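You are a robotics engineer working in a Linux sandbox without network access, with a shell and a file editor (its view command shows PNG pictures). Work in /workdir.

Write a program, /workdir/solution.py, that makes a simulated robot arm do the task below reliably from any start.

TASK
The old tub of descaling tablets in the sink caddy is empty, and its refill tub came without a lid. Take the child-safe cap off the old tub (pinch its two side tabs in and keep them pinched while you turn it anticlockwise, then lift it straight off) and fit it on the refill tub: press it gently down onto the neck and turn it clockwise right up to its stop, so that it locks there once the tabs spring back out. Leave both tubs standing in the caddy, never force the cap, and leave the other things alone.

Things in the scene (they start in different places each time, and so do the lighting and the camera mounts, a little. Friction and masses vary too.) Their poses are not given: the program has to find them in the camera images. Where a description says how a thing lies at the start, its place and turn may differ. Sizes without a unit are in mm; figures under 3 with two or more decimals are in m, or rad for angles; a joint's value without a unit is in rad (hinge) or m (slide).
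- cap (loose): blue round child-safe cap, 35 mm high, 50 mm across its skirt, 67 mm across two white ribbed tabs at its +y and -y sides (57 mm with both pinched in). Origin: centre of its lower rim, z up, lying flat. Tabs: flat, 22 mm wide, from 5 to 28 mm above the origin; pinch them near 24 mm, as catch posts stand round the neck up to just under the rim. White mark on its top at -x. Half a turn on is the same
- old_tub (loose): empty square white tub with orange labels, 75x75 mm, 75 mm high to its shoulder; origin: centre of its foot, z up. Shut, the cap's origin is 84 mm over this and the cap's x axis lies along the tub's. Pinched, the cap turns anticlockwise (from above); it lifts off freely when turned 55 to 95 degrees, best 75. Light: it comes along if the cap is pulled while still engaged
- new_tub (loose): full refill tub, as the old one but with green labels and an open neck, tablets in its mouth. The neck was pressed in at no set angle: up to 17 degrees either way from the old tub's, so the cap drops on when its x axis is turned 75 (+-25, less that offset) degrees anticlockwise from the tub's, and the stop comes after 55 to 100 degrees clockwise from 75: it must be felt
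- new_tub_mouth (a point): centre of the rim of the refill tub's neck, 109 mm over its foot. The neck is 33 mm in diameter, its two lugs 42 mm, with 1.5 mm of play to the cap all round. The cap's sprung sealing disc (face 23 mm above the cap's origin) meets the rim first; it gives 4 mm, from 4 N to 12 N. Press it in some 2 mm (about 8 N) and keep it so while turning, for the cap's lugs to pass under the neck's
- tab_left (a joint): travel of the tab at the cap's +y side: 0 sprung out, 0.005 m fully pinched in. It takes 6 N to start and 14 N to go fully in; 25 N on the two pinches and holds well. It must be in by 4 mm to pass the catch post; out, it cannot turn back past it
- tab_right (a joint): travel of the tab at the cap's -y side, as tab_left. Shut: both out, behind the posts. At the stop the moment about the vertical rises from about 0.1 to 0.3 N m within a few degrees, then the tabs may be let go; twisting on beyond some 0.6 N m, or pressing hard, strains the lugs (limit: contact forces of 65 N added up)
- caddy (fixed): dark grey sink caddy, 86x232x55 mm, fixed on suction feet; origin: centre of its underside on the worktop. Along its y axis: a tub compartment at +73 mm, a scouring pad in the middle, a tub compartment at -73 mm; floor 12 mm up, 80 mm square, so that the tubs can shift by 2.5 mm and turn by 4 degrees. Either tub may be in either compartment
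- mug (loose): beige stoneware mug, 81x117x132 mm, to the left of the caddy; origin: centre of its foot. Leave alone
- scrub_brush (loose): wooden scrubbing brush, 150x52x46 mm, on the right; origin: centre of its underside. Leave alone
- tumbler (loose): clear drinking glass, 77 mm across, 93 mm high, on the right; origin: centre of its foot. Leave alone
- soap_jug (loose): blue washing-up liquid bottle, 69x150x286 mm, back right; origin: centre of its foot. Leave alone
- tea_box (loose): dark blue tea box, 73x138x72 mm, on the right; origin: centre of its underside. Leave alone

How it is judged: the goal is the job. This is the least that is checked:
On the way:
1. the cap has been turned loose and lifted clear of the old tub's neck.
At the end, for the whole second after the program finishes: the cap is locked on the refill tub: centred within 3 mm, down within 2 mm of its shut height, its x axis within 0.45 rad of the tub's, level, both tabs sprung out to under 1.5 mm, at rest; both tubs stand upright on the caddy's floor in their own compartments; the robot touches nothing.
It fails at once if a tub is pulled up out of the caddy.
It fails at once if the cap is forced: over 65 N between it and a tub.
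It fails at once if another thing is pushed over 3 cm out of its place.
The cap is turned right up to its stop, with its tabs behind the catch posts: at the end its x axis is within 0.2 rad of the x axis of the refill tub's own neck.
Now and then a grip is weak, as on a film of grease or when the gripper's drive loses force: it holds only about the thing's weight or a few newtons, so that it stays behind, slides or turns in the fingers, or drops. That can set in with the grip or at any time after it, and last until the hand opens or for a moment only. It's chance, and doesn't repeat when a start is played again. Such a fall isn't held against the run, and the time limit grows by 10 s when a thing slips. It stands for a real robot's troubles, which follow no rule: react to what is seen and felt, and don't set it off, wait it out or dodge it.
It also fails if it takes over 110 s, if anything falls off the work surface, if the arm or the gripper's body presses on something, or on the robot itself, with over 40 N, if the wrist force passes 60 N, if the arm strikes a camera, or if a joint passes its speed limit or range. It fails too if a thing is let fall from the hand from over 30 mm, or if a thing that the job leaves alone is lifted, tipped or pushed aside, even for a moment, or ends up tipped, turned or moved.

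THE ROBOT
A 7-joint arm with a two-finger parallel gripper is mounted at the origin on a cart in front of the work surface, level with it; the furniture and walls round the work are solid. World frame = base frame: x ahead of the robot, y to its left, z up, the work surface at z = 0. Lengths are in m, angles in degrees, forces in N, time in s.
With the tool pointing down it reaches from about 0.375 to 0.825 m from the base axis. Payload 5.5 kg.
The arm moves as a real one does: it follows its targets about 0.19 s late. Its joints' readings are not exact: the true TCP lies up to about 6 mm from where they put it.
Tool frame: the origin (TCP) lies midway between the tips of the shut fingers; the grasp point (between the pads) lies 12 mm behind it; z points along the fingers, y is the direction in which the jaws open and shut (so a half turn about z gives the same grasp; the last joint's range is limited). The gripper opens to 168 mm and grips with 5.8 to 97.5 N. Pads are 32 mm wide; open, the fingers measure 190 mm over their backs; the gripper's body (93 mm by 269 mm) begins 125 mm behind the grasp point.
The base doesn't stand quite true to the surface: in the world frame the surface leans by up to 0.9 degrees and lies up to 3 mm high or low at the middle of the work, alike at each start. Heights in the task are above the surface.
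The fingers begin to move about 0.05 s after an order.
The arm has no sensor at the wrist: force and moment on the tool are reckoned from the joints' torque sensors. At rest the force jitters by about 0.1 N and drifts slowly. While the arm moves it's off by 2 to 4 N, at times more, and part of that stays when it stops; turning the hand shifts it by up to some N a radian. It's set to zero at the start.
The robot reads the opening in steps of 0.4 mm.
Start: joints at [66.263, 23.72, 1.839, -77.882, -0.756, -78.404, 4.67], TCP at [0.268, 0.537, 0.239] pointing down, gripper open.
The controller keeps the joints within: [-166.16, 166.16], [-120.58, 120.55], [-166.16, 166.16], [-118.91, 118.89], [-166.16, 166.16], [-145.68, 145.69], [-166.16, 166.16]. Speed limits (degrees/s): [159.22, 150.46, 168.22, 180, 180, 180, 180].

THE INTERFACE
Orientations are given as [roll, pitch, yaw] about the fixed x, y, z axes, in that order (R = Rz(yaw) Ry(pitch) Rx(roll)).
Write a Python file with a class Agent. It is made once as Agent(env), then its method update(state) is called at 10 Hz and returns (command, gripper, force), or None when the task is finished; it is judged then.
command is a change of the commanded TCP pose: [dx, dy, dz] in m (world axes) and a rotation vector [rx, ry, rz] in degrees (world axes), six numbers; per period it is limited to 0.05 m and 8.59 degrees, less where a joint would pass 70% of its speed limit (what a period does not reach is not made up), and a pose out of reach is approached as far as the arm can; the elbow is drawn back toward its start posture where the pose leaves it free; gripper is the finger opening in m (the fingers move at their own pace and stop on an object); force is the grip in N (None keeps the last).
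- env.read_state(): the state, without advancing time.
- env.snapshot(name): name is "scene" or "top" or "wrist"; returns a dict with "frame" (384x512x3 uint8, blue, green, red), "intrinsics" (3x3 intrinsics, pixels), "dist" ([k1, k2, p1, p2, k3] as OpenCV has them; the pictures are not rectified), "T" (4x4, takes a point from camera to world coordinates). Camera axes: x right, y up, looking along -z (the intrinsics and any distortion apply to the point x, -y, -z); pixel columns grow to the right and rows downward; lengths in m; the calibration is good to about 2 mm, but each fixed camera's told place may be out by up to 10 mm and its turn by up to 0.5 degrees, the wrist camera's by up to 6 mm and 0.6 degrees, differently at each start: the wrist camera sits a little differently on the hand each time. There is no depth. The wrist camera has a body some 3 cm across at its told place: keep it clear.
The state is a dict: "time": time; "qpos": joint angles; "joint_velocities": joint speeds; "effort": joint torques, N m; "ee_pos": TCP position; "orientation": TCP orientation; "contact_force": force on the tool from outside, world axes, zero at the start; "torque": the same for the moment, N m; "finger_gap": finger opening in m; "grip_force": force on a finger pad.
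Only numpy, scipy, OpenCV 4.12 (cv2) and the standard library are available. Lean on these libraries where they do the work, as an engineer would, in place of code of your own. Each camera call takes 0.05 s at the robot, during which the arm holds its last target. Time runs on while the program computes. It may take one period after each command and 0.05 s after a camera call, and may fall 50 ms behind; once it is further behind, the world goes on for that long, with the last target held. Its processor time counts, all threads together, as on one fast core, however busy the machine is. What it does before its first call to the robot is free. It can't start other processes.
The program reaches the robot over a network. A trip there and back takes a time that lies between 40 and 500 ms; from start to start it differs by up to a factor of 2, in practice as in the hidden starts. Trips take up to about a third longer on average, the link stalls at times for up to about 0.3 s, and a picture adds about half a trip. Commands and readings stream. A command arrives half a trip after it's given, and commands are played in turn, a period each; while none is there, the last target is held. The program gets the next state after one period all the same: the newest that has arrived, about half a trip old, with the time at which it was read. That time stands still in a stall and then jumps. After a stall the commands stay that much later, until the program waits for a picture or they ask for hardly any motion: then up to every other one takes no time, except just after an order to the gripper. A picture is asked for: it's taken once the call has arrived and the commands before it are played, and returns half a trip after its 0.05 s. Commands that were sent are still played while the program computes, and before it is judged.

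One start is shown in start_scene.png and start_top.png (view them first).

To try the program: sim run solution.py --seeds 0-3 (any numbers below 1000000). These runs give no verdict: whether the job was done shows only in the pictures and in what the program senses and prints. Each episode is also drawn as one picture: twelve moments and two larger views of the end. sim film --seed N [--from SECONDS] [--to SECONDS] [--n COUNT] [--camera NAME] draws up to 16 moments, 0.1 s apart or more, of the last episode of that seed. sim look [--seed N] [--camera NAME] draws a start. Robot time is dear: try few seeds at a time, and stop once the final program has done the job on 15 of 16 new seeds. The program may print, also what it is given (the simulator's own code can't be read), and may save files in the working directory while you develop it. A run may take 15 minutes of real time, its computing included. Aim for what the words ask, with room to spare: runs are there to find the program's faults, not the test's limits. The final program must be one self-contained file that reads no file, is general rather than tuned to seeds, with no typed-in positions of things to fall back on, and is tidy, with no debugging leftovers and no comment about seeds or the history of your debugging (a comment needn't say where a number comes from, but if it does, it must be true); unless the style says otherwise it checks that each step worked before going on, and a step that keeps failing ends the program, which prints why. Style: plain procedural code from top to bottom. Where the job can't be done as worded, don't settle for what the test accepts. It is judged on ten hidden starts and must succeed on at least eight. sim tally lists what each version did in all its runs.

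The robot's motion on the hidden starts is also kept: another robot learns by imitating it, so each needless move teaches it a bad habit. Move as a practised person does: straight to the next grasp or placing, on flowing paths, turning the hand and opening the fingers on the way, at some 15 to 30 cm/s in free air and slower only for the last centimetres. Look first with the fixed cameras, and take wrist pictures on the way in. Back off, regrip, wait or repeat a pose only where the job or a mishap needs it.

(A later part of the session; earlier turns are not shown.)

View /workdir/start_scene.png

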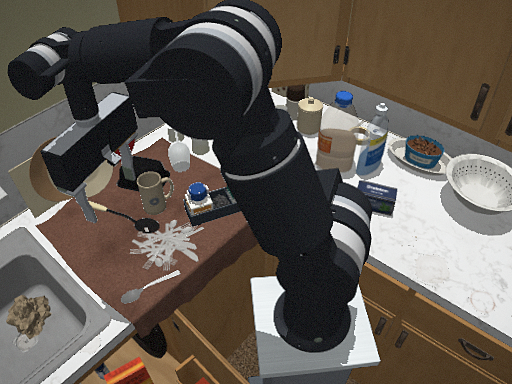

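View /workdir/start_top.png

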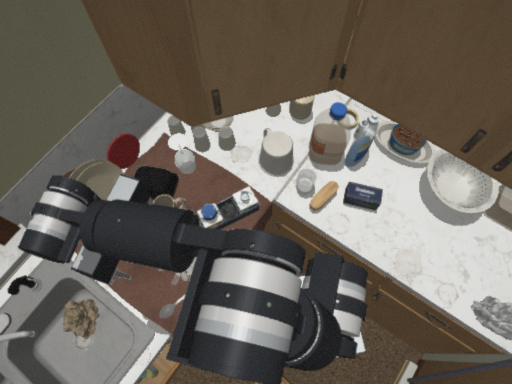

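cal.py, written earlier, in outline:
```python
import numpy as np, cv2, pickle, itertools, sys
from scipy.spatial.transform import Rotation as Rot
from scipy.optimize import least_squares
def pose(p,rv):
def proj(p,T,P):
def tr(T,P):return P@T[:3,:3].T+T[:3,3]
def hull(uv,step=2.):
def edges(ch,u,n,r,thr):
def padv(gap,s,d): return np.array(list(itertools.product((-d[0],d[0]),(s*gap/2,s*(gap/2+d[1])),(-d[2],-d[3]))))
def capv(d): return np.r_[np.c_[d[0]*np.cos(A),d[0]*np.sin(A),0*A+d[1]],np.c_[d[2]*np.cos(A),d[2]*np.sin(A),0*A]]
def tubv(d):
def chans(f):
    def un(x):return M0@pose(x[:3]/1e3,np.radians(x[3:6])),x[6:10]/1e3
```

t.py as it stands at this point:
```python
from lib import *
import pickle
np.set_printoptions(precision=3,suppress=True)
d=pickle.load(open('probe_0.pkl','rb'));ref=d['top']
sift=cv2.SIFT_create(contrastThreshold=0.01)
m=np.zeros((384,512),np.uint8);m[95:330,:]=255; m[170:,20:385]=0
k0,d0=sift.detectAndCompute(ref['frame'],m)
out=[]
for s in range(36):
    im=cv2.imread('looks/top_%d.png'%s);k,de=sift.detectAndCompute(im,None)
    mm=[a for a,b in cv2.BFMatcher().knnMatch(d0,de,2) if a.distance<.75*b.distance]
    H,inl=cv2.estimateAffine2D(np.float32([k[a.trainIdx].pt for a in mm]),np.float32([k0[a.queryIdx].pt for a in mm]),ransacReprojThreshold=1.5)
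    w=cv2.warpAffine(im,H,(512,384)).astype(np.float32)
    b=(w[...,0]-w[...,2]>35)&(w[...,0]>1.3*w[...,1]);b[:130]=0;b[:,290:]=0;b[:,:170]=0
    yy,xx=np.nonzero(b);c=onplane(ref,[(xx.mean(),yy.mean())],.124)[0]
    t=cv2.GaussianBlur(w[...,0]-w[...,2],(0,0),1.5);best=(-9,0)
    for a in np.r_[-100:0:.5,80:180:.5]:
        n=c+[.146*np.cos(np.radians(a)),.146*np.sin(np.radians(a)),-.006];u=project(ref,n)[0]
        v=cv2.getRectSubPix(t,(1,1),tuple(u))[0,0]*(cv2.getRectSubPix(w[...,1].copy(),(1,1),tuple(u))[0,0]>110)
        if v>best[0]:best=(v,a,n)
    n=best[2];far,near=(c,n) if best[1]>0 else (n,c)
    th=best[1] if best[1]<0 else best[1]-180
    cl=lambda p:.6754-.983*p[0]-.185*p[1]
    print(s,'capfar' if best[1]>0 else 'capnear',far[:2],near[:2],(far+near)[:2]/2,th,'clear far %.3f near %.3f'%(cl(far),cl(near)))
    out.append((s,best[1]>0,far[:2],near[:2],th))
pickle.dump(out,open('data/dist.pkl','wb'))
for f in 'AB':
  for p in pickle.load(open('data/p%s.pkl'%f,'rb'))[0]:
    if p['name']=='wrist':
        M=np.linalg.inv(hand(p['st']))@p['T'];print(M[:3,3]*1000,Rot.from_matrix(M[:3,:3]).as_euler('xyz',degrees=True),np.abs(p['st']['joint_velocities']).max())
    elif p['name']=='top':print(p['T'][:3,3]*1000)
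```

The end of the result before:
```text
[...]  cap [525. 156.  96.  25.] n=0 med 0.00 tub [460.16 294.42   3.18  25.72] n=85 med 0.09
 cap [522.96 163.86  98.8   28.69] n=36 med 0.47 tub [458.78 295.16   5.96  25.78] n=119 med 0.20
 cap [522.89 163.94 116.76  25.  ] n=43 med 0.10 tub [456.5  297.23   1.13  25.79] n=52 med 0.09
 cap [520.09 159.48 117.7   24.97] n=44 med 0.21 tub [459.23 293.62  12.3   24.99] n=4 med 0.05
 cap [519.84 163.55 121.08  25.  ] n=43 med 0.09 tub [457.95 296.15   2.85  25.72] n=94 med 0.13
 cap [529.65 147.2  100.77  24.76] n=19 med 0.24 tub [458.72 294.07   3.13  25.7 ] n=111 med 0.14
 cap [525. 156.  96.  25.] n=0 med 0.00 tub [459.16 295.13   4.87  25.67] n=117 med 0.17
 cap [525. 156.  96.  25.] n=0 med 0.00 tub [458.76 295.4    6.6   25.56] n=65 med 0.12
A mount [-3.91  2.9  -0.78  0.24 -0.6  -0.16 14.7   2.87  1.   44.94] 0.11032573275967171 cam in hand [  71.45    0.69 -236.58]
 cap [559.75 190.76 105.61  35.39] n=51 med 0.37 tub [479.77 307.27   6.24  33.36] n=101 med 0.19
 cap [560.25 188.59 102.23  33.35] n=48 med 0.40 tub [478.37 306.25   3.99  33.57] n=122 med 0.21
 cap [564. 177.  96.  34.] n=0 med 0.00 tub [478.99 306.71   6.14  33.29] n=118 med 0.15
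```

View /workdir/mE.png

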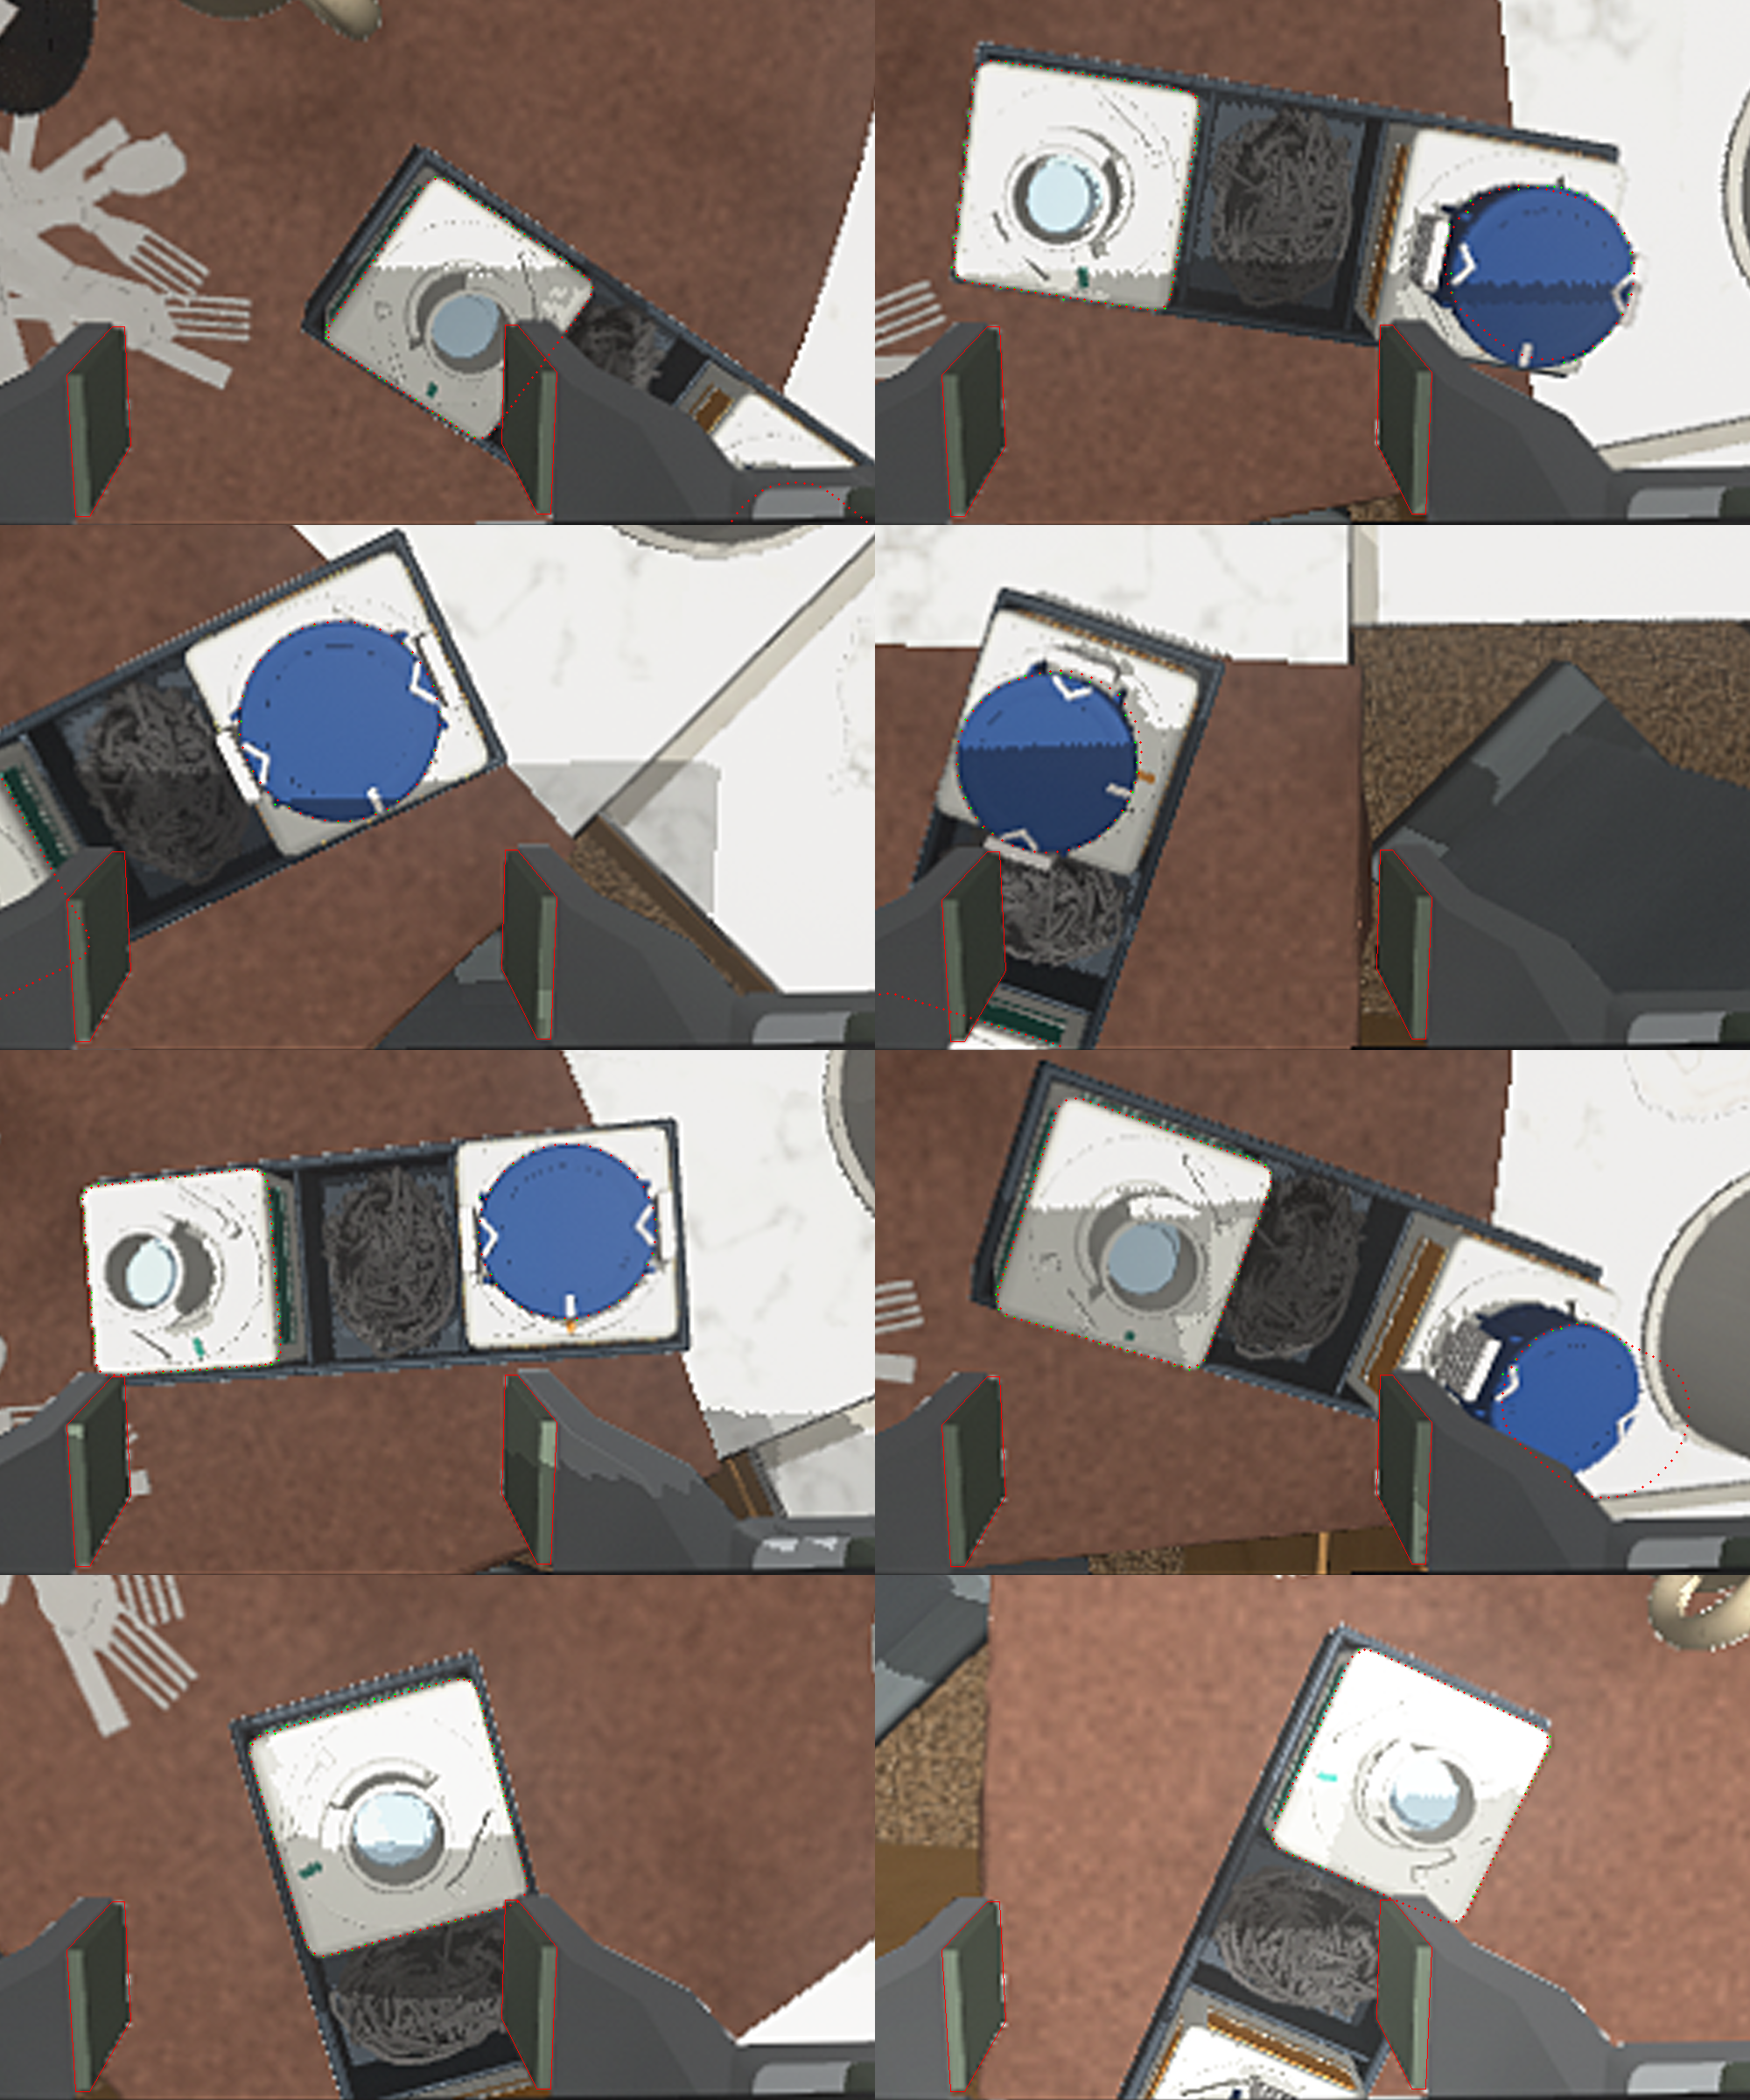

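```bash
cd /workdir; cat > cal2.py <<'E'
from cal import *
sets=[]
for name,idx,c0,n0,th,xm in (('E',(2,3,4,5,6,7,8,10,11),(521,163,96),(459,295,10),25.7,[-0.81,-3.01,4.57,0.27,-0.15,-0.25]),('A',(0,1,4),(559,188,96),(479,306.7,10),33.4,[-3.91,2.9,-0.78,0.24,-0.6,-0.16]),('B',(2,5),(559,188,96),(479,306.7,10),33.4,None),('C',(0,1),0,0,0,None)):
    P=[pickle.load(open('data/p%s.pkl'%name,'rb'))[0][k] for k in idx]
    for p in P:p['ch']=chans(p['frame']);p['H']=p['T']@np.linalg.inv(M0)
    if xm is None: sets[-1][0].extend(P)
    else: sets.append([P,np.r_[xm,c0,n0,th,0,0,0]])
x=np.r_[14.7,2.9,1,45, 27,27,36.7,71,0,0,sets[0][1],sets[1][1]];x0=x.copy()
sg=np.r_[3,2,.01,10, 3,3,3,5,2,2,np.tile([9,9,9,.4,.4,.4,20,20,20,20,20,20,9,1,.01,.01],2)];x0[10:16]=0;x0[26:32]=0
def geo(x,k,p,kind):
    y=x[10+16*k:26+16*k];M=M0@pose(y[:3]/1e3,np.radians(y[3:6]));q=dict(p);K=p['intrinsics'].copy();K[[0,1],[0,1]]*=1+y[13]/100;q['intrinsics']=K
    if kind in(-1,1):return proj(q,M,padv(.0899,kind,x[:4]/1e3))
    T=p['H']@M
    if kind=='cap':return proj(q,T,tr(pose(y[6:9]/1e3,[0,0,np.radians(y[12])]),capv([x[4]/1e3,.035,x[5]/1e3])))
    return proj(q,T,tr(pose(y[9:12]/1e3,[0,0,np.radians(y[12])]),tubv([x[6]/1e3,.075,x[7]/1e3])))
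for r in (6,4,3,2,2):
    ob=[]
    for k,(P,_) in enumerate(sets):
        for i,p in enumerate(P):
            y=x[10+16*k:26+16*k];M=M0@pose(y[:3]/1e3,np.radians(y[3:6]));fm=np.zeros((384,512),np.uint8);fm[250:]=1
            for s in(-1,1):
                V=np.array(list(itertools.product((-.018,.018),(s*.043,s*.06),(0,-.04)))+list(itertools.product((-.02,.02),(s*.043,s*.09),(-.13,))));cv2.fillConvexPoly(fm,cv2.convexHull(proj(p,M,V).astype(np.int32)),1)
            for kind,ch,thr in((-1,'pad',4),(1,'pad',4),('cap','cap',20),('tub','tub',25)):
                uv=geo(x,k,p,kind);W,N=hull(uv);u=W@uv;e,ok=edges(p['ch'][ch],u,N,r,thr)
                if ch!='pad':ok&=fm[np.clip(u[:,1].astype(int),0,383),np.clip(u[:,0].astype(int),0,511)]==0
                if ch=='cap':ok&=(W@np.abs(np.cos(np.r_[A,A])))>.55
                if ok.sum()>15:ob.append((k,p,kind,W[ok],N[ok],e[ok],i))
    def rr(x,o):return ((o[3]@geo(x,*o[:3])-o[5])*o[4]).sum(1)
    x=least_squares(lambda x:np.r_[np.concatenate([rr(x,o) for o in ob])/(r/4),(x-x0)/sg],x,loss='soft_l1').x
print(x[:10]);print(x[10:26]);print(x[26:])
for o in ob:
    if o[2] in('cap','tub'):
        d=rr(x,o);s=least_squares(lambda z:d+o[4]@z[:2]+z[2],np.zeros(3),loss='cauchy',f_scale=.4);print(o[0],o[6],o[2],len(d),'shift px',s.x,np.median(abs(s.fun)).round(2))
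# rectified cap top
out=[]
for k,i in((0,3),(0,5),(0,2),(1,1)):
    p=sets[k][0][i];y=x[10+16*k:26+16*k];T=p['H']@M0@pose(y[:3]/1e3,np.radians(y[3:6]))
    g=np.mgrid[-400:400:2,-400:400:2].reshape(2,-1).T/1e4;u=proj(p,T,tr(pose(y[6:9]/1e3,[0,0,np.radians(y[12])]),np.c_[g,0*g[:,0]+.035])).astype(np.float32).reshape(400,400,2)
    out.append(cv2.remap(p['frame'],u[...,0],u[...,1],cv2.INTER_CUBIC))
cv2.imwrite('m.png',np.hstack(out))
E
python3 cal2.py
```

View /workdir/m.png

```text
[14.66  3.04  1.   44.91 27.25 24.68 37.46 72.81 -0.    0.  ]
[  0.23  -2.73   4.63   0.21   0.08  -0.48 520.99 163.87  93.87 458.76 295.22   5.92  25.46   0.08  -0.     0.  ]
[ -3.19   3.15   1.14   0.2   -0.46  -0.5  560.51 184.26  90.27 478.8  306.55   4.7   32.92   0.73   0.     0.  ]
0 0 tub 85 shift px [ 0.33 -0.34 -0.15] 0.11
0 1 cap 21 shift px [ 0.03 -0.15 -0.01] 0.11
0 1 tub 119 shift px [-0.11 -0.07  0.03] 0.14
0 2 cap 22 shift px [-0.06 -0.14  0.04] 0.08
0 2 tub 119 shift px [-0.08 -0.1   0.03] 0.17
0 3 cap 31 shift px [ 0.16  0.17 -0.11] 0.08
0 3 tub 56 shift px [0.25 0.83 0.31] 0.1
0 4 cap 33 shift px [ 0.17  0.24 -0.05] 0.17
0 5 cap 32 shift px [ 0.07 -0.22 -0.1 ] 0.06
0 5 tub 95 shift px [ 0.06  0.22 -0.04] 0.14
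0 6 cap 22 shift px [ 0.49 -0.72 -0.58] 0.09
0 6 tub 113 shift px [ 0.04 -0.01 -0.13] 0.13
0 7 tub 117 shift px [ 0.07  0.08 -0.09] 0.15
0 8 tub 67 shift px [-0.18  0.13  0.15] 0.12
1 0 cap 42 shift px [-0.04 -0.02  0.07] 0.14
1 0 tub 100 shift px [-0.19 -0.39  0.07] 0.17
1 1 cap 33 shift px [0.09 0.37 0.17] 0.12
1 1 tub 122 shift px [-0.07  0.16 -0.03] 0.19
1 2 tub 120 shift px [0.18 0.06 0.2 ] 0.14
1 3 cap 40 shift px [-0.31 -0.29  0.  ] 0.11
1 3 tub 56 shift px [ 0.22  0.42 -0.04] 0.13
1 4 cap 27 shift px [ 0.73  2.07 -0.17] 0.07
1 4 tub 24 shift px [ 0.1  -1.7  -0.61] 0.27
1 5 cap 38 shift px [ 0.03 -0.49 -0.13] 0.2
1 5 tub 75 shift px [ 0.28 -0.09 -0.02] 0.14
1 6 cap 34 shift px [-0.67  0.27  0.01] 0.2
1 6 tub 60 shift px [ 0.07  0.22 -0.16] 0.17
```

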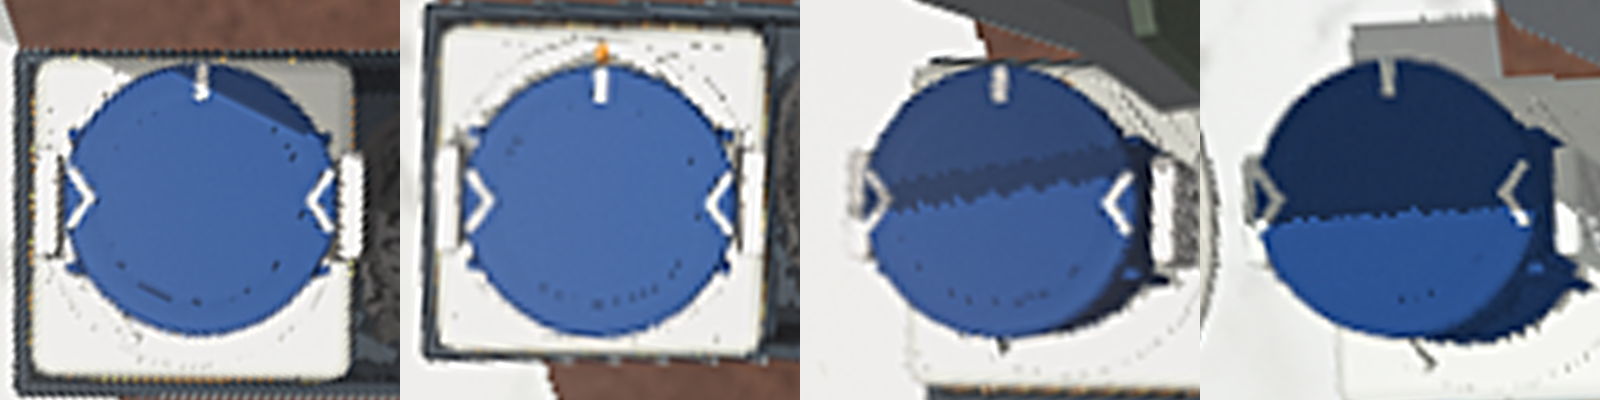

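```bash
cd /workdir; cat > p1.py <<'E'
"""Move the child-safe cap from the old tub to the refill tub.

The job is the generator do_job() near the end of the file; it yields one command per period.
Poses are 4x4 matrices, lengths are in m and angles in degrees.
"""
from itertools import product
from types import SimpleNamespace

import cv2
import numpy as np
from scipy.optimize import least_squares
from scipy.spatial.transform import Rotation

cv2.setNumThreads(1)

MM = 0.001
PERIOD = 0.1


# ---------------------------------------------------------------- poses

def pose(place=(0, 0, 0), turn=(0, 0, 0)):
    """Pose from a place and a rotation vector."""
    matrix = np.eye(4)
    matrix[:3, :3] = cv2.Rodrigues(np.radians(np.asarray(turn, float)))[0]
    matrix[:3, 3] = place
    return matrix


def upright(spot):
    """Pose of a level thing from its spot: x, y, z, yaw."""
    return pose(spot[:3], (0, 0, spot[3]))


def euler_pose(place, angles):
    return pose(place, Rotation.from_euler("xyz", angles, degrees=True).as_rotvec(degrees=True))


def transform(matrix, points):
    return points @ matrix[:3, :3].T + matrix[:3, 3]


def heading(angle):
    return np.array([np.cos(np.radians(angle)), np.sin(np.radians(angle)), 0.0])


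def nearest_half_turn(angle, reference):
    return reference + (angle - reference + 90) % 180 - 90


def box(xs, ys, zs):
    return np.array(list(product(xs, ys, zs))) * MM


def ring(radius, height, angles):
    angles = np.radians(angles)
    return np.c_[radius * np.cos(angles), radius * np.sin(angles), np.full(len(angles), height)] * MM


# ---------------------------------------------------------------- the things and the hand

TUB_PITCH = 146 * MM      # between the two compartments
FLOOR = 12 * MM           # of the caddy, over the worktop
SHUT = 84 * MM            # cap's origin over the tub's foot
MOUTH = 109 * MM          # neck's rim over the tub's foot
CAP_HEIGHT = 35 * MM

# Outlines as the wrist camera sees them.
CAP_ANGLES = np.arange(0, 360, 7.5)
CAP_SHAPE = np.r_[ring(27.2, 35, CAP_ANGLES), ring(24.8, 0, CAP_ANGLES)]
CAP_AWAY_FROM_TABS = np.tile(np.abs(np.cos(np.radians(CAP_ANGLES))) > 0.55, 2)
TUB_SHAPE = np.concatenate([ring(6, z, np.arange(0, 360, 30)) + corner
                            for z in (70.5, 73) for corner in box((-31.4, 31.4), (-31.4, 31.4), (0,))])
TOLD_MOUNT = euler_pose((0.06875, 0.0046, -0.2379), (168.737, -0.025, 90.08))  # wrist camera on the hand


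def pad_shape(gap, side):
    half = gap / 2 / MM
    return box((-14.7, 14.7), (side * half, side * (half + 3)), (-1, -45))


def finger_shape(gap, side):
    half = gap / 2 / MM
    return np.r_[box((-18, 18), (side * (half - 2), side * (half + 15)), (1, -45)),
                 box((-20, 20), (side * (half + 10), side * (half + 45)), (-130,))]


# ---------------------------------------------------------------- seeing

def project(picture, camera, points):
    local = (points - camera[:3, 3]) @ camera[:3, :3]
    flat = local[..., :2] / local[..., 2:] * (-1, 1)
    flat = flat * (1 + picture["dist"][0] * (flat ** 2).sum(-1, keepdims=True))
    return flat * np.diag(picture["intrinsics"])[:2] + picture["intrinsics"][:2, 2]


def point_at_height(picture, camera, pixel, height):
    x, y = cv2.undistortPoints(np.array([[pixel]], float), picture["intrinsics"], np.array(picture["dist"]))[0, 0]
    ray = camera[:3, :3] @ (x, -y, -1)
    return camera[:3, 3] + ray * (height - camera[2, 3]) / ray[2]


def sample(image, pixels):
    pixels = pixels.astype(np.float32)
    return cv2.remap(image, pixels[..., 0], pixels[..., 1], cv2.INTER_LINEAR)


def add_channels(picture):
    """One channel for each kind of thing, in which it is brighter than what surrounds it."""
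    blue, green, red = cv2.split(picture["frame"].astype(np.float32))
    picture["pad"] = np.clip(green - (blue + red) / 2, 0, 12)
    picture["cap"] = blue - red
    picture["white"] = np.minimum(blue, red)
    picture["tub"] = np.minimum(picture["white"], 130)
    picture["is_blue"] = ((blue - red > 22) & (blue > 1.3 * green) & (blue > 1.5 * red)).astype(np.uint8)
    return picture


def blue_blobs(picture, camera, height):
    """Places of the blue patches that could be the cap, were its middle at this height."""
    count, _, stats, centres = cv2.connectedComponentsWithStats(picture["is_blue"])
    places = []
    for area, centre in zip(stats[1:count, cv2.CC_STAT_AREA], centres[1:count]):
        if area >= 20:
            place = point_at_height(picture, camera, centre, height)
            radius = 27 * MM * picture["intrinsics"][0, 0] / -((place - camera[:3, 3]) @ camera[:3, 2])
            if 0.25 < area / (np.pi * radius ** 2) < 2.2 and 0.3 < np.hypot(*place[:2]) < 0.85:
                places.append(place)
    return places


def find_caddy(picture, camera):
    """Rough place of the shut cap and bearing from it to the refill tub, or None.

    Going from the cap there must come the dark middle compartment and then the white shoulder
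    of the refill tub, with the caddy's dark wall on at least one side of it.
    """
    bearings = np.arange(0, 360, 2.0)
    turns = Rotation.from_euler("z", bearings[:, None], degrees=True).as_matrix()
    middle = box((60, 73, 86), (-34, -17, 0, 17, 34), (55,))
    shoulder = box((119, 132, 146, 160, 173), (-27, -14, 0, 14, 27), (87,))
    beside = box((125, 146, 167), (-46, 46), (87,))
    best_score, best = 45, None
    for place in blue_blobs(picture, camera, FLOOR + SHUT + 0.8 * CAP_HEIGHT):
        def whiteness(points):
            world = points @ turns.transpose(0, 2, 1) + (place[0], place[1], 0)
            return sample(picture["white"], project(picture, camera, world))

        sides = whiteness(beside)
        score = (np.minimum(whiteness(shoulder), 170).mean(1) - np.maximum(whiteness(middle), 50).mean(1)
                 - 0.4 * (np.maximum(np.minimum(sides[:, ::2].mean(1), sides[:, 1::2].mean(1)), 80) - 80))
        if score.max() > best_score:
            best_score = score.max()
            weights = np.maximum(score - 0.9 * best_score, 0)
            weights[np.cos(np.radians(bearings - bearings[score.argmax()])) < 0.9] = 0
            best = place, np.degrees(np.angle(weights @ np.exp(1j * np.radians(bearings)))), best_score
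    return best
E
cat > t.py <<'E'
from p1 import *
import pickle
d=pickle.load(open('probe_0.pkl','rb'));out=[]
for s in range(36):
    p=dict(d['top']);p['frame']=cv2.imread('looks/top_%d.png'%s);add_channels(p);r=find_caddy(p,p['T'])
    q=dict(d['scene']);q['frame']=cv2.imread('looks/scene_%d.png'%s);add_channels(q);r2=find_caddy(q,q['T'])
    print(s,r and (r[0].round(3),round(r[1]),round(r[2])),len(blue_blobs(p,p['T'],.124)),r2 and (r2[0].round(3),round(r2[1]),round(r2[2])),np.round(blue_blobs(q,q['T'],.124),2).tolist())
    im=p['frame'].copy()
    if r: u=project(p,p['T'],np.array([r[0],r[0]+heading(r[1])*.146])).round().astype(int);cv2.line(im,u[0],u[1],(0,0,255))
    out.append(cv2.resize(im[130:270,160:310],None,fx=1.7,fy=1.7))
cv2.imwrite('m.png',np.vstack([np.hstack(out[k*6:k*6+6]) for k in range(6)]))
for n in 'AE':
  for p in pickle.load(open('data/p%s.pkl'%n,'rb'))[0]: print(n,find_caddy(add_channels(p),p['T']))
E
python3 t.py
```

View /workdir/m.png

```text
0 (array([0.563, 0.177, 0.124]), 122, 106) 3 (array([ 0.517, -0.314,  0.124]), -6, 57) [[0.5, -0.5, 0.12], [0.52, -0.31, 0.12]]
1 (array([0.559, 0.256, 0.124]), 150, 107) 2 (array([ 0.267, -0.305,  0.124]), 24, 96) [[0.46, -0.33, 0.12], [0.43, -0.5, 0.12], [0.27, -0.3, 0.12]]
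2 (array([0.583, 0.187, 0.124]), 111, 101) 3 (array([ 0.294, -0.287,  0.124]), 31, 104) [[0.53, -0.54, 0.12], [0.49, -0.3, 0.12], [0.45, -0.46, 0.12], [0.29, -0.29, 0.12], [0.25, -0.23, 0.12]]
3 (array([0.598, 0.167, 0.124]), 124, 105) 3 (array([ 0.486, -0.567,  0.124]), 51, 85) [[0.49, -0.57, 0.12], [0.45, -0.33, 0.12], [0.41, -0.48, 0.12], [0.27, -0.34, 0.12]]
4 (array([0.51 , 0.182, 0.124]), 117, 102) 4 (array([ 0.297, -0.345,  0.124]), 47, 110) [[0.48, -0.31, 0.12], [0.43, -0.51, 0.12], [0.33, -0.28, 0.12], [0.3, -0.34, 0.12]]
5 (array([0.375, 0.273, 0.124]), -47, 99) 3 (array([ 0.274, -0.311,  0.124]), 30, 80) [[0.42, -0.48, 0.12], [0.45, -0.32, 0.12], [0.27, -0.31, 0.12], [0.31, 0.23, 0.12]]
6 (array([0.555, 0.303, 0.124]), -82, 95) 2 (array([ 0.303, -0.359,  0.124]), 52, 88) [[0.46, -0.48, 0.12], [0.53, -0.56, 0.12], [0.47, -0.32, 0.12], [0.46, 0.26, 0.12], [0.35, -0.31, 0.12], [0.3, -0.36, 0.12]]
7 (array([0.548, 0.258, 0.124]), 141, 105) 2 None []
8 (array([0.404, 0.338, 0.124]), -35, 101) 3 (array([0.358, 0.306, 0.124]), 164, 61) [[0.79, -0.29, 0.12], [0.44, -0.3, 0.12], [0.36, 0.31, 0.12]]
9 (array([0.474, 0.241, 0.124]), -42, 100) 3 (array([0.415, 0.246, 0.124]), 7, 84) [[0.49, -0.29, 0.12], [0.46, -0.45, 0.12], [0.41, 0.25, 0.12], [0.31, -0.33, 0.12]]
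10 (array([0.507, 0.184, 0.124]), 107, 97) 3 (array([ 0.412, -0.477,  0.124]), 16, 53) [[0.46, -0.31, 0.12], [0.41, -0.48, 0.12]]
11 (array([0.423, 0.339, 0.124]), -52, 107) 3 (array([ 0.284, -0.302,  0.124]), 25, 99) [[0.49, -0.57, 0.12], [0.46, -0.33, 0.12], [0.42, -0.48, 0.12], [0.4, 0.29, 0.12], [0.28, -0.3, 0.12]]
12 (array([0.498, 0.208, 0.124]), 135, 106) 4 (array([ 0.547, -0.562,  0.124]), 55, 101) [[0.55, -0.56, 0.12], [0.5, -0.31, 0.12], [0.47, -0.47, 0.12], [0.29, -0.34, 0.12]]
13 (array([0.537, 0.2  , 0.124]), 124, 100) 1 (array([ 0.324, -0.316,  0.124]), 43, 79) [[0.47, -0.48, 0.12], [0.49, -0.31, 0.12], [0.32, -0.32, 0.12]]
14 (array([0.495, 0.379, 0.124]), -50, 106) 3 (array([0.439, 0.34 , 0.124]), 4, 99) [[0.45, -0.32, 0.12], [0.44, 0.34, 0.12]]
15 (array([0.432, 0.321, 0.124]), -71, 92) 2 (array([ 0.5  , -0.539,  0.124]), 56, 93) [[0.5, -0.54, 0.12], [0.46, -0.3, 0.12], [0.43, -0.46, 0.12], [0.39, 0.3, 0.12], [0.29, -0.31, 0.12]]
16 (array([0.518, 0.209, 0.124]), 130, 98) 3 (array([ 0.268, -0.276,  0.124]), 24, 111) [[0.51, -0.56, 0.12], [0.47, -0.31, 0.12], [0.44, -0.47, 0.12], [0.27, -0.28, 0.12]]
17 (array([0.502, 0.307, 0.124]), -54, 100) 1 (array([ 0.283, -0.306,  0.124]), 27, 95) [[0.48, -0.33, 0.12], [0.44, -0.49, 0.12], [0.45, 0.26, 0.12], [0.28, -0.31, 0.12]]
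18 (array([0.457, 0.331, 0.124]), -45, 108) 3 (array([0.383, 0.3  , 0.124]), 161, 71) [[0.46, -0.32, 0.12], [0.38, 0.3, 0.12]]
19 (array([0.435, 0.357, 0.124]), -64, 102) 3 (array([ 0.484, -0.566,  0.124]), 52, 89) [[0.48, -0.57, 0.12], [0.45, -0.32, 0.12], [0.41, -0.48, 0.12], [0.4, 0.31, 0.12], [0.25, -0.33, 0.12]]
20 (array([0.463, 0.335, 0.124]), -54, 101) 2 (array([0.426, 0.283, 0.124]), 23, 83) [[0.45, -0.48, 0.12], [0.48, -0.32, 0.12], [0.43, 0.28, 0.12], [0.29, -0.34, 0.12]]
21 (array([0.382, 0.308, 0.124]), -52, 94) 3 (array([ 0.489, -0.569,  0.124]), 50, 99) [[0.49, -0.57, 0.12], [0.46, -0.33, 0.12], [0.42, -0.48, 0.12], [0.36, 0.25, 0.12], [0.26, -0.33, 0.12]]
22 (array([0.484, 0.274, 0.124]), -52, 104) 3 (array([0.449, 0.24 , 0.124]), -1, 82) [[0.46, -0.31, 0.12], [0.45, 0.24, 0.12]]
23 (array([0.563, 0.293, 0.124]), 121, 91) 3 (array([0.539, 0.244, 0.124]), 22, 65) [[0.48, -0.33, 0.12], [0.54, 0.24, 0.12]]
24 (array([0.615, 0.172, 0.124]), 112, 98) 5 (array([ 0.257, -0.278,  0.124]), 24, 91) [[0.46, -0.3, 0.12], [0.43, -0.46, 0.12], [0.26, -0.28, 0.12]]
25 (array([0.519, 0.18 , 0.124]), 132, 101) 2 (array([ 0.276, -0.304,  0.124]), -33, 84) [[0.78, -0.32, 0.12], [0.43, -0.33, 0.12], [0.39, -0.5, 0.12], [0.28, -0.3, 0.12]]
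26 (array([0.383, 0.307, 0.124]), -58, 103) 2 (array([ 0.539, -0.543,  0.124]), 57, 85) [[0.54, -0.54, 0.12], [0.49, -0.3, 0.12], [0.46, -0.46, 0.12], [0.28, -0.28, 0.12], [0.34, 0.28, 0.12]]
27 (array([0.577, 0.19 , 0.124]), 101, 104) 3 (array([ 0.329, -0.272,  0.124]), -39, 81) [[0.46, -0.49, 0.12], [0.48, -0.32, 0.12], [0.33, -0.27, 0.12]]
28 (array([0.506, 0.261, 0.124]), -99, 84) 5 None [[0.49, -0.31, 0.12]]
29 (array([0.46 , 0.198, 0.124]), 132, 108) 3 (array([ 0.293, -0.294,  0.124]), 41, 92) [[0.47, -0.3, 0.12], [0.44, -0.46, 0.12], [0.29, -0.29, 0.12]]
30 (array([0.419, 0.283, 0.124]), -64, 101) 5 (array([ 0.251, -0.249,  0.124]), 11, 85) [[0.46, -0.47, 0.12], [0.48, -0.3, 0.12], [0.3, -0.31, 0.12], [0.38, 0.27, 0.12], [0.25, -0.25, 0.12]]
31 (array([0.592, 0.277, 0.124]), 137, 86) 3 None [[0.46, -0.33, 0.12]]
32 (array([0.468, 0.375, 0.124]), -37, 103) 5 (array([0.421, 0.348, 0.124]), 6, 89) [[0.44, -0.48, 0.12], [0.46, -0.3, 0.12], [0.42, 0.35, 0.12], [0.28, -0.31, 0.12]]
33 (array([0.453, 0.186, 0.124]), 129, 108) 5 (array([ 0.456, -0.502,  0.124]), 24, 65) [[0.49, -0.31, 0.12], [0.46, -0.5, 0.12]]
34 (array([0.385, 0.311, 0.124]), -51, 97) 1 None [[0.44, -0.33, 0.12], [0.32, 0.27, 0.12]]
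35 (array([0.411, 0.322, 0.124]), -33, 98) 2 (array([ 0.306, -0.311,  0.124]), 26, 108) [[0.52, -0.3, 0.12], [0.49, -0.47, 0.12], [0.31, -0.31, 0.12], [0.39, 0.31, 0.12]]
A (array([0.55730811, 0.18782752, 0.124     ]), np.float64(123.82395575821499), np.float32(102.76538))
A (array([0.55838858, 0.18554741, 0.124     ]), np.float64(122.0), np.float32(103.781525))
A None
A (array([ 0.3139928 , -0.35310907,  0.124     ]), np.float64(34.45621964860289), np.float32(90.89712))
A None
E None
E None
E None
E (array([0.52267957, 0.16660655, 0.124     ]), np.float64(115.52717395727885), np.float32(103.21196))
E (array([0.522747  , 0.16661574, 0.124     ]), np.float64(115.78844129600337), np.float32(101.904816))
E (array([0.52221344, 0.16394265, 0.124     ]), np.float64(114.00000000000001), np.float32(77.157745))
E None
E (array([0.52294946, 0.16542016, 0.124     ]), np.float64(115.67781998239623), np.float32(97.56549))
E (array([0.52451577, 0.17082409, 0.124     ]), np.float64(116.69781148309131), np.float32(100.34976))
E None
E None
E None
```

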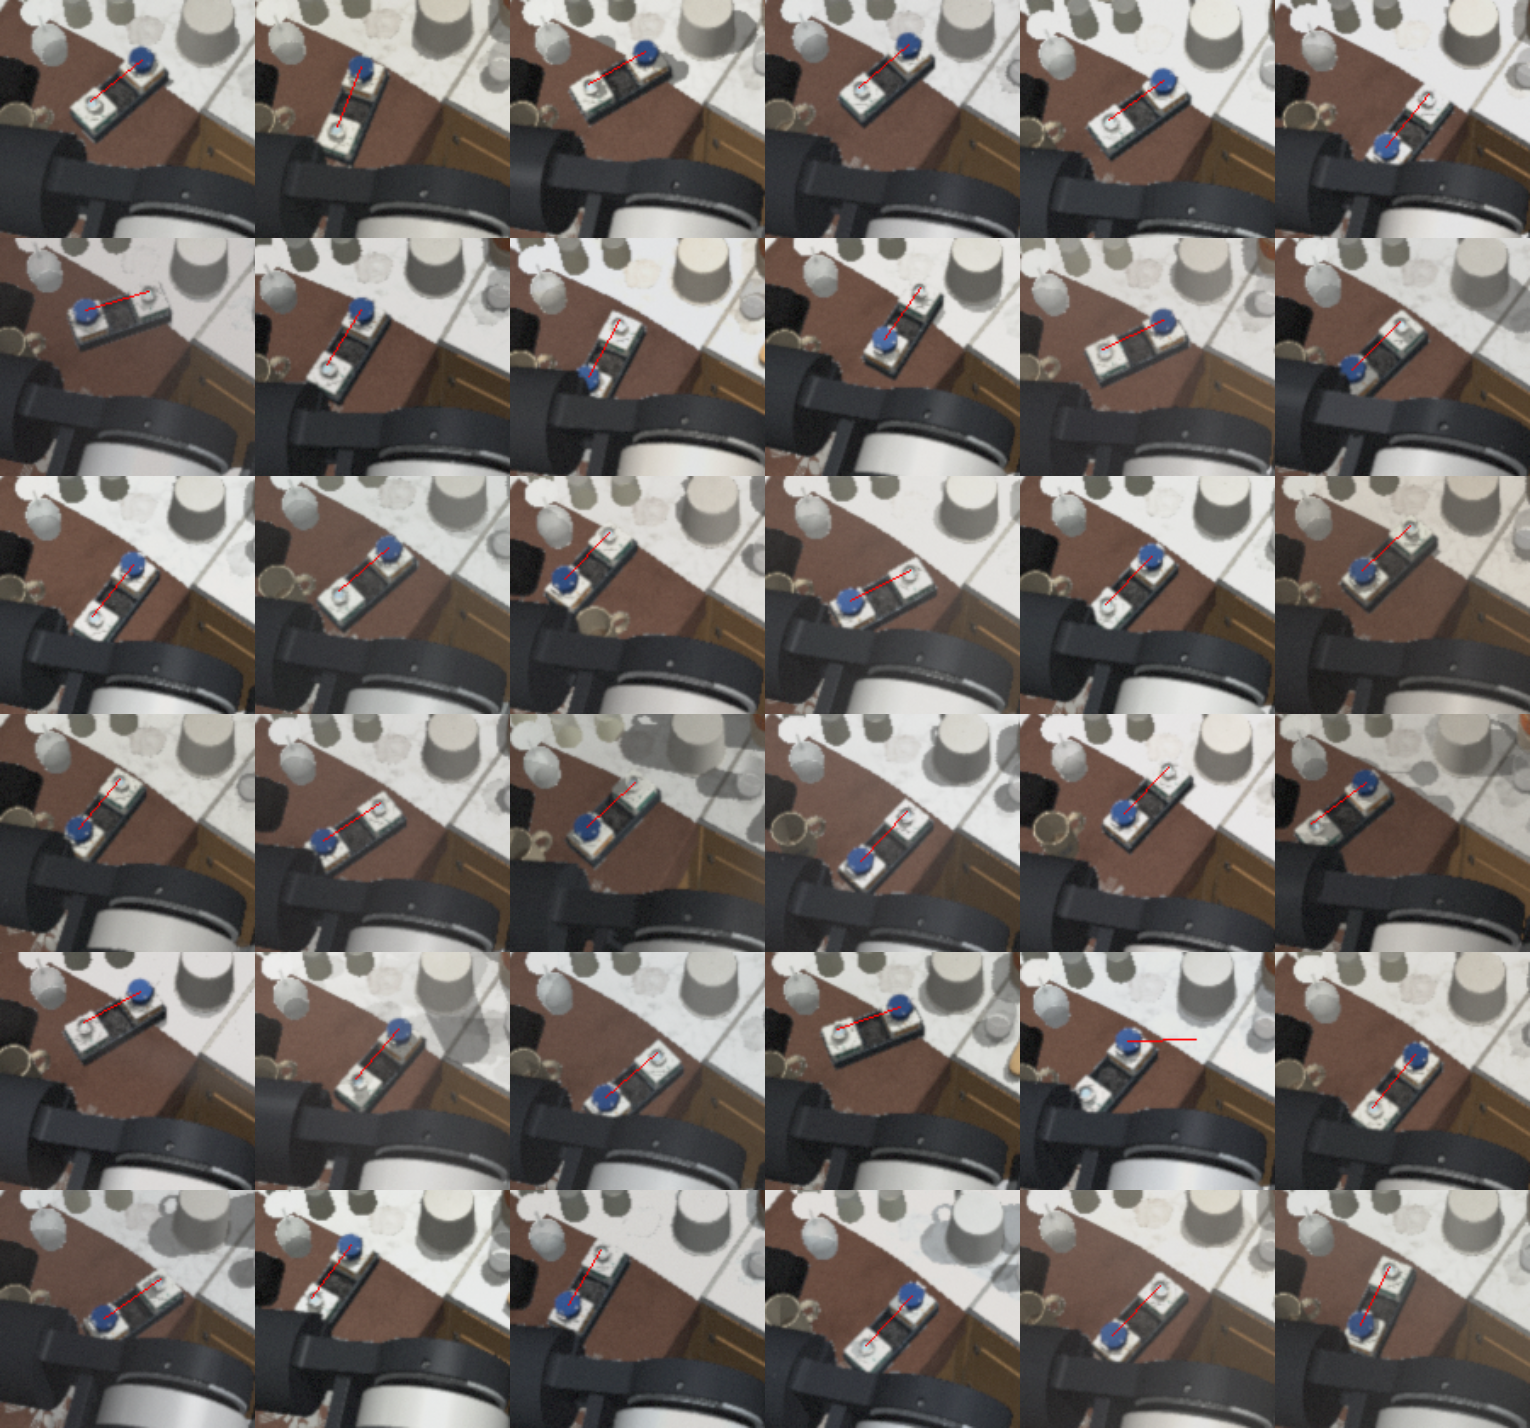

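```bash
cd /workdir; python3 - <<'E'
s=open('p1.py').read()
a=s.index("def find_caddy")
s=s[:a]+'''def find_caddy(picture, camera):
    """Rough place of the shut cap and bearing from it to the refill tub, or None.

    Going from the cap there must come the dark grey middle compartment and then the white
    shoulder of the refill tub, with the caddy's dark wall on at least one side of it.
    """
    bearings = np.arange(0, 360, 2.0)
    turns = Rotation.from_euler("z", bearings[:, None], degrees=True).as_matrix()
    middle = box((62, 73, 84), (-34, -17, 0, 17, 34), (60,))
    shoulder = box((119, 132, 146, 160, 173), (-27, -14, 0, 14, 27), (87,))
    beside = box((125, 146, 167), (-46, 46), (87,))
    best_score, best = 0, None
    for place in blue_blobs(picture, camera, FLOOR + SHUT + 0.8 * CAP_HEIGHT):
        def levels(channel, points):
            world = points @ turns.transpose(0, 2, 1) + (place[0], place[1], 0)
            return sample(picture[channel], project(picture, camera, world))

        sides = levels("white", beside)
        darker_side = np.minimum(sides[:, ::2].mean(1), sides[:, 1::2].mean(1))
        score = (np.minimum(levels("white", shoulder), 170).mean(1) - np.maximum(levels("white", middle), 50).mean(1)
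                 - 2 * np.abs(levels("cap", middle)).mean(1) - 0.6 * np.maximum(darker_side - 80, 0))
        if score.max() > best_score:
            best_score = score.max()
            weights = np.maximum(score - best_score + 10, 0)
            weights[np.cos(np.radians(bearings - bearings[score.argmax()])) < 0.9] = 0
            best = place, np.degrees(np.angle(weights @ np.exp(1j * np.radians(bearings)))), best_score
    return best
'''
open('p1.py','w').write(s)
s=open('t.py').read()
s=s.replace(",np.round(blue_blobs(q,q['T'],.124),2).tolist())",")\n    p2=dict(p);p2['is_blue']=p['is_blue'].copy();p2['is_blue'][:,:280]=0;r3=find_caddy(p2,p['T']);print('      false',r3 and round(r3[2]))")
open('t.py','w').write(s)
E
python3 t.py | paste - - | sed 's/array//g'
```

```text
0 (([0.563, 0.177, 0.124]), 123, 102) 3 (([ 0.496, -0.497,  0.124]), 17, 4)	      false None
1 (([0.559, 0.256, 0.124]), 151, 100) 2 (([ 0.267, -0.305,  0.124]), 26, 62)	      false None
2 (([0.583, 0.187, 0.124]), 111, 97) 3 (([ 0.294, -0.287,  0.124]), 31, 78)	      false 14
3 (([0.598, 0.167, 0.124]), 123, 101) 3 (([ 0.411, -0.483,  0.124]), 12, 30)	      false None
4 (([0.51 , 0.182, 0.124]), 117, 98) 4 (([ 0.297, -0.345,  0.124]), 49, 79)	      false None
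5 (([0.375, 0.273, 0.124]), -47, 92) 3 (([ 0.274, -0.311,  0.124]), 32, 58)	      false None
6 (([0.555, 0.303, 0.124]), -82, 91) 2 (([ 0.303, -0.359,  0.124]), 54, 68)	      false None
7 (([0.548, 0.258, 0.124]), 141, 102) 2 None	      false None
8 (([0.404, 0.338, 0.124]), -35, 94) 3 (([0.358, 0.306, 0.124]), 166, 45)	      false None
9 (([0.474, 0.241, 0.124]), -41, 99) 3 (([ 0.462, -0.45 ,  0.124]), 13, 24)	      false None
10 (([0.507, 0.184, 0.124]), 107, 91) 3 (([ 0.412, -0.477,  0.124]), 17, 8)	      false None
11 (([0.423, 0.339, 0.124]), -52, 102) 3 (([ 0.284, -0.302,  0.124]), 28, 65)	      false 7
12 (([0.498, 0.208, 0.124]), 135, 100) 4 (([ 0.291, -0.335,  0.124]), 40, 46)	      false None
13 (([0.537, 0.2  , 0.124]), 124, 96) 1 (([ 0.324, -0.316,  0.124]), 43, 43)	      false None
14 (([0.495, 0.379, 0.124]), -50, 98) 3 (([0.439, 0.34 , 0.124]), -44, 57)	      false None
15 (([0.432, 0.321, 0.124]), -72, 85) 2 (([ 0.286, -0.306,  0.124]), 36, 44)	      false None
16 (([0.518, 0.209, 0.124]), 129, 93) 3 (([ 0.268, -0.276,  0.124]), 26, 70)	      false None
17 (([0.502, 0.307, 0.124]), -54, 90) 1 (([ 0.283, -0.306,  0.124]), 27, 68)	      false None
18 (([0.457, 0.331, 0.124]), -46, 105) 3 (([0.383, 0.3  , 0.124]), 163, 25)	      false None
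19 (([0.435, 0.357, 0.124]), -64, 96) 3 (([ 0.411, -0.482,  0.124]), 12, 29)	      false 2
20 (([0.463, 0.335, 0.124]), -54, 95) 2 (([ 0.287, -0.344,  0.124]), 37, 54)	      false 25
21 (([0.382, 0.308, 0.124]), -52, 90) 3 (([ 0.259, -0.332,  0.124]), 36, 55)	      false None
22 (([0.484, 0.274, 0.124]), -52, 98) 3 (([0.449, 0.24 , 0.124]), -76, 2)	      false None
23 (([0.563, 0.293, 0.124]), 121, 87) 3 (([0.539, 0.244, 0.124]), 114, 70)	      false None
24 (([0.615, 0.172, 0.124]), 112, 93) 5 (([ 0.257, -0.278,  0.124]), 25, 42)	      false None
25 (([0.519, 0.18 , 0.124]), 132, 94) 2 (([ 0.276, -0.304,  0.124]), 33, 46)	      false None
26 (([0.383, 0.307, 0.124]), -58, 100) 2 (([ 0.28 , -0.275,  0.124]), 113, 49)	      false None
27 (([0.577, 0.19 , 0.124]), 101, 99) 3 (([ 0.459, -0.49 ,  0.124]), 16, 30)	      false 12
28 (([0.506, 0.261, 0.124]), 135, 65) 5 None	      false 18
29 (([0.46 , 0.198, 0.124]), 131, 102) 3 (([ 0.293, -0.294,  0.124]), 43, 67)	      false None
30 (([0.419, 0.283, 0.124]), -64, 98) 5 (([ 0.251, -0.249,  0.124]), 14, 70)	      false 48
31 (([0.592, 0.277, 0.124]), 138, 79) 3 None	      false None
32 (([0.468, 0.375, 0.124]), -37, 98) 5 (([ 0.443, -0.478,  0.124]), 21, 55)	      false 23
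33 (([0.453, 0.186, 0.124]), 129, 101) 5 (([ 0.456, -0.502,  0.124]), 23, 37)	      false 23
34 (([0.385, 0.311, 0.124]), -51, 88) 1 (([0.325, 0.271, 0.124]), 158, 10)	      false None
35 (([0.411, 0.322, 0.124]), -33, 92) 2 (([ 0.306, -0.311,  0.124]), 27, 71)	      false None
A (([0.55730811, 0.18782752, 0.124     ]), np.float64(123.74724045663886), np.float32(97.72346))	A (([0.55838858, 0.18554741, 0.124     ]), np.float64(123.64560714244486), np.float32(93.45054))
A None	A (([ 0.3139928 , -0.35310907,  0.124     ]), np.float64(36.704864469751726), np.float32(47.53729))
A None	E None
E None	E None
E (([0.52267957, 0.16660655, 0.124     ]), np.float64(115.51068534294652), np.float32(95.185844))	E (([0.522747  , 0.16661574, 0.124     ]), np.float64(115.1781528136735), np.float32(97.00222))
E (([0.52221344, 0.16394265, 0.124     ]), np.float64(114.0527029092621), np.float32(69.65365))	E None
E (([0.52294946, 0.16542016, 0.124     ]), np.float64(116.06174204557921), np.float32(90.5901))	E (([0.52451577, 0.17082409, 0.124     ]), np.float64(117.00584510015311), np.float32(94.81949))
E None	E None
E None
```

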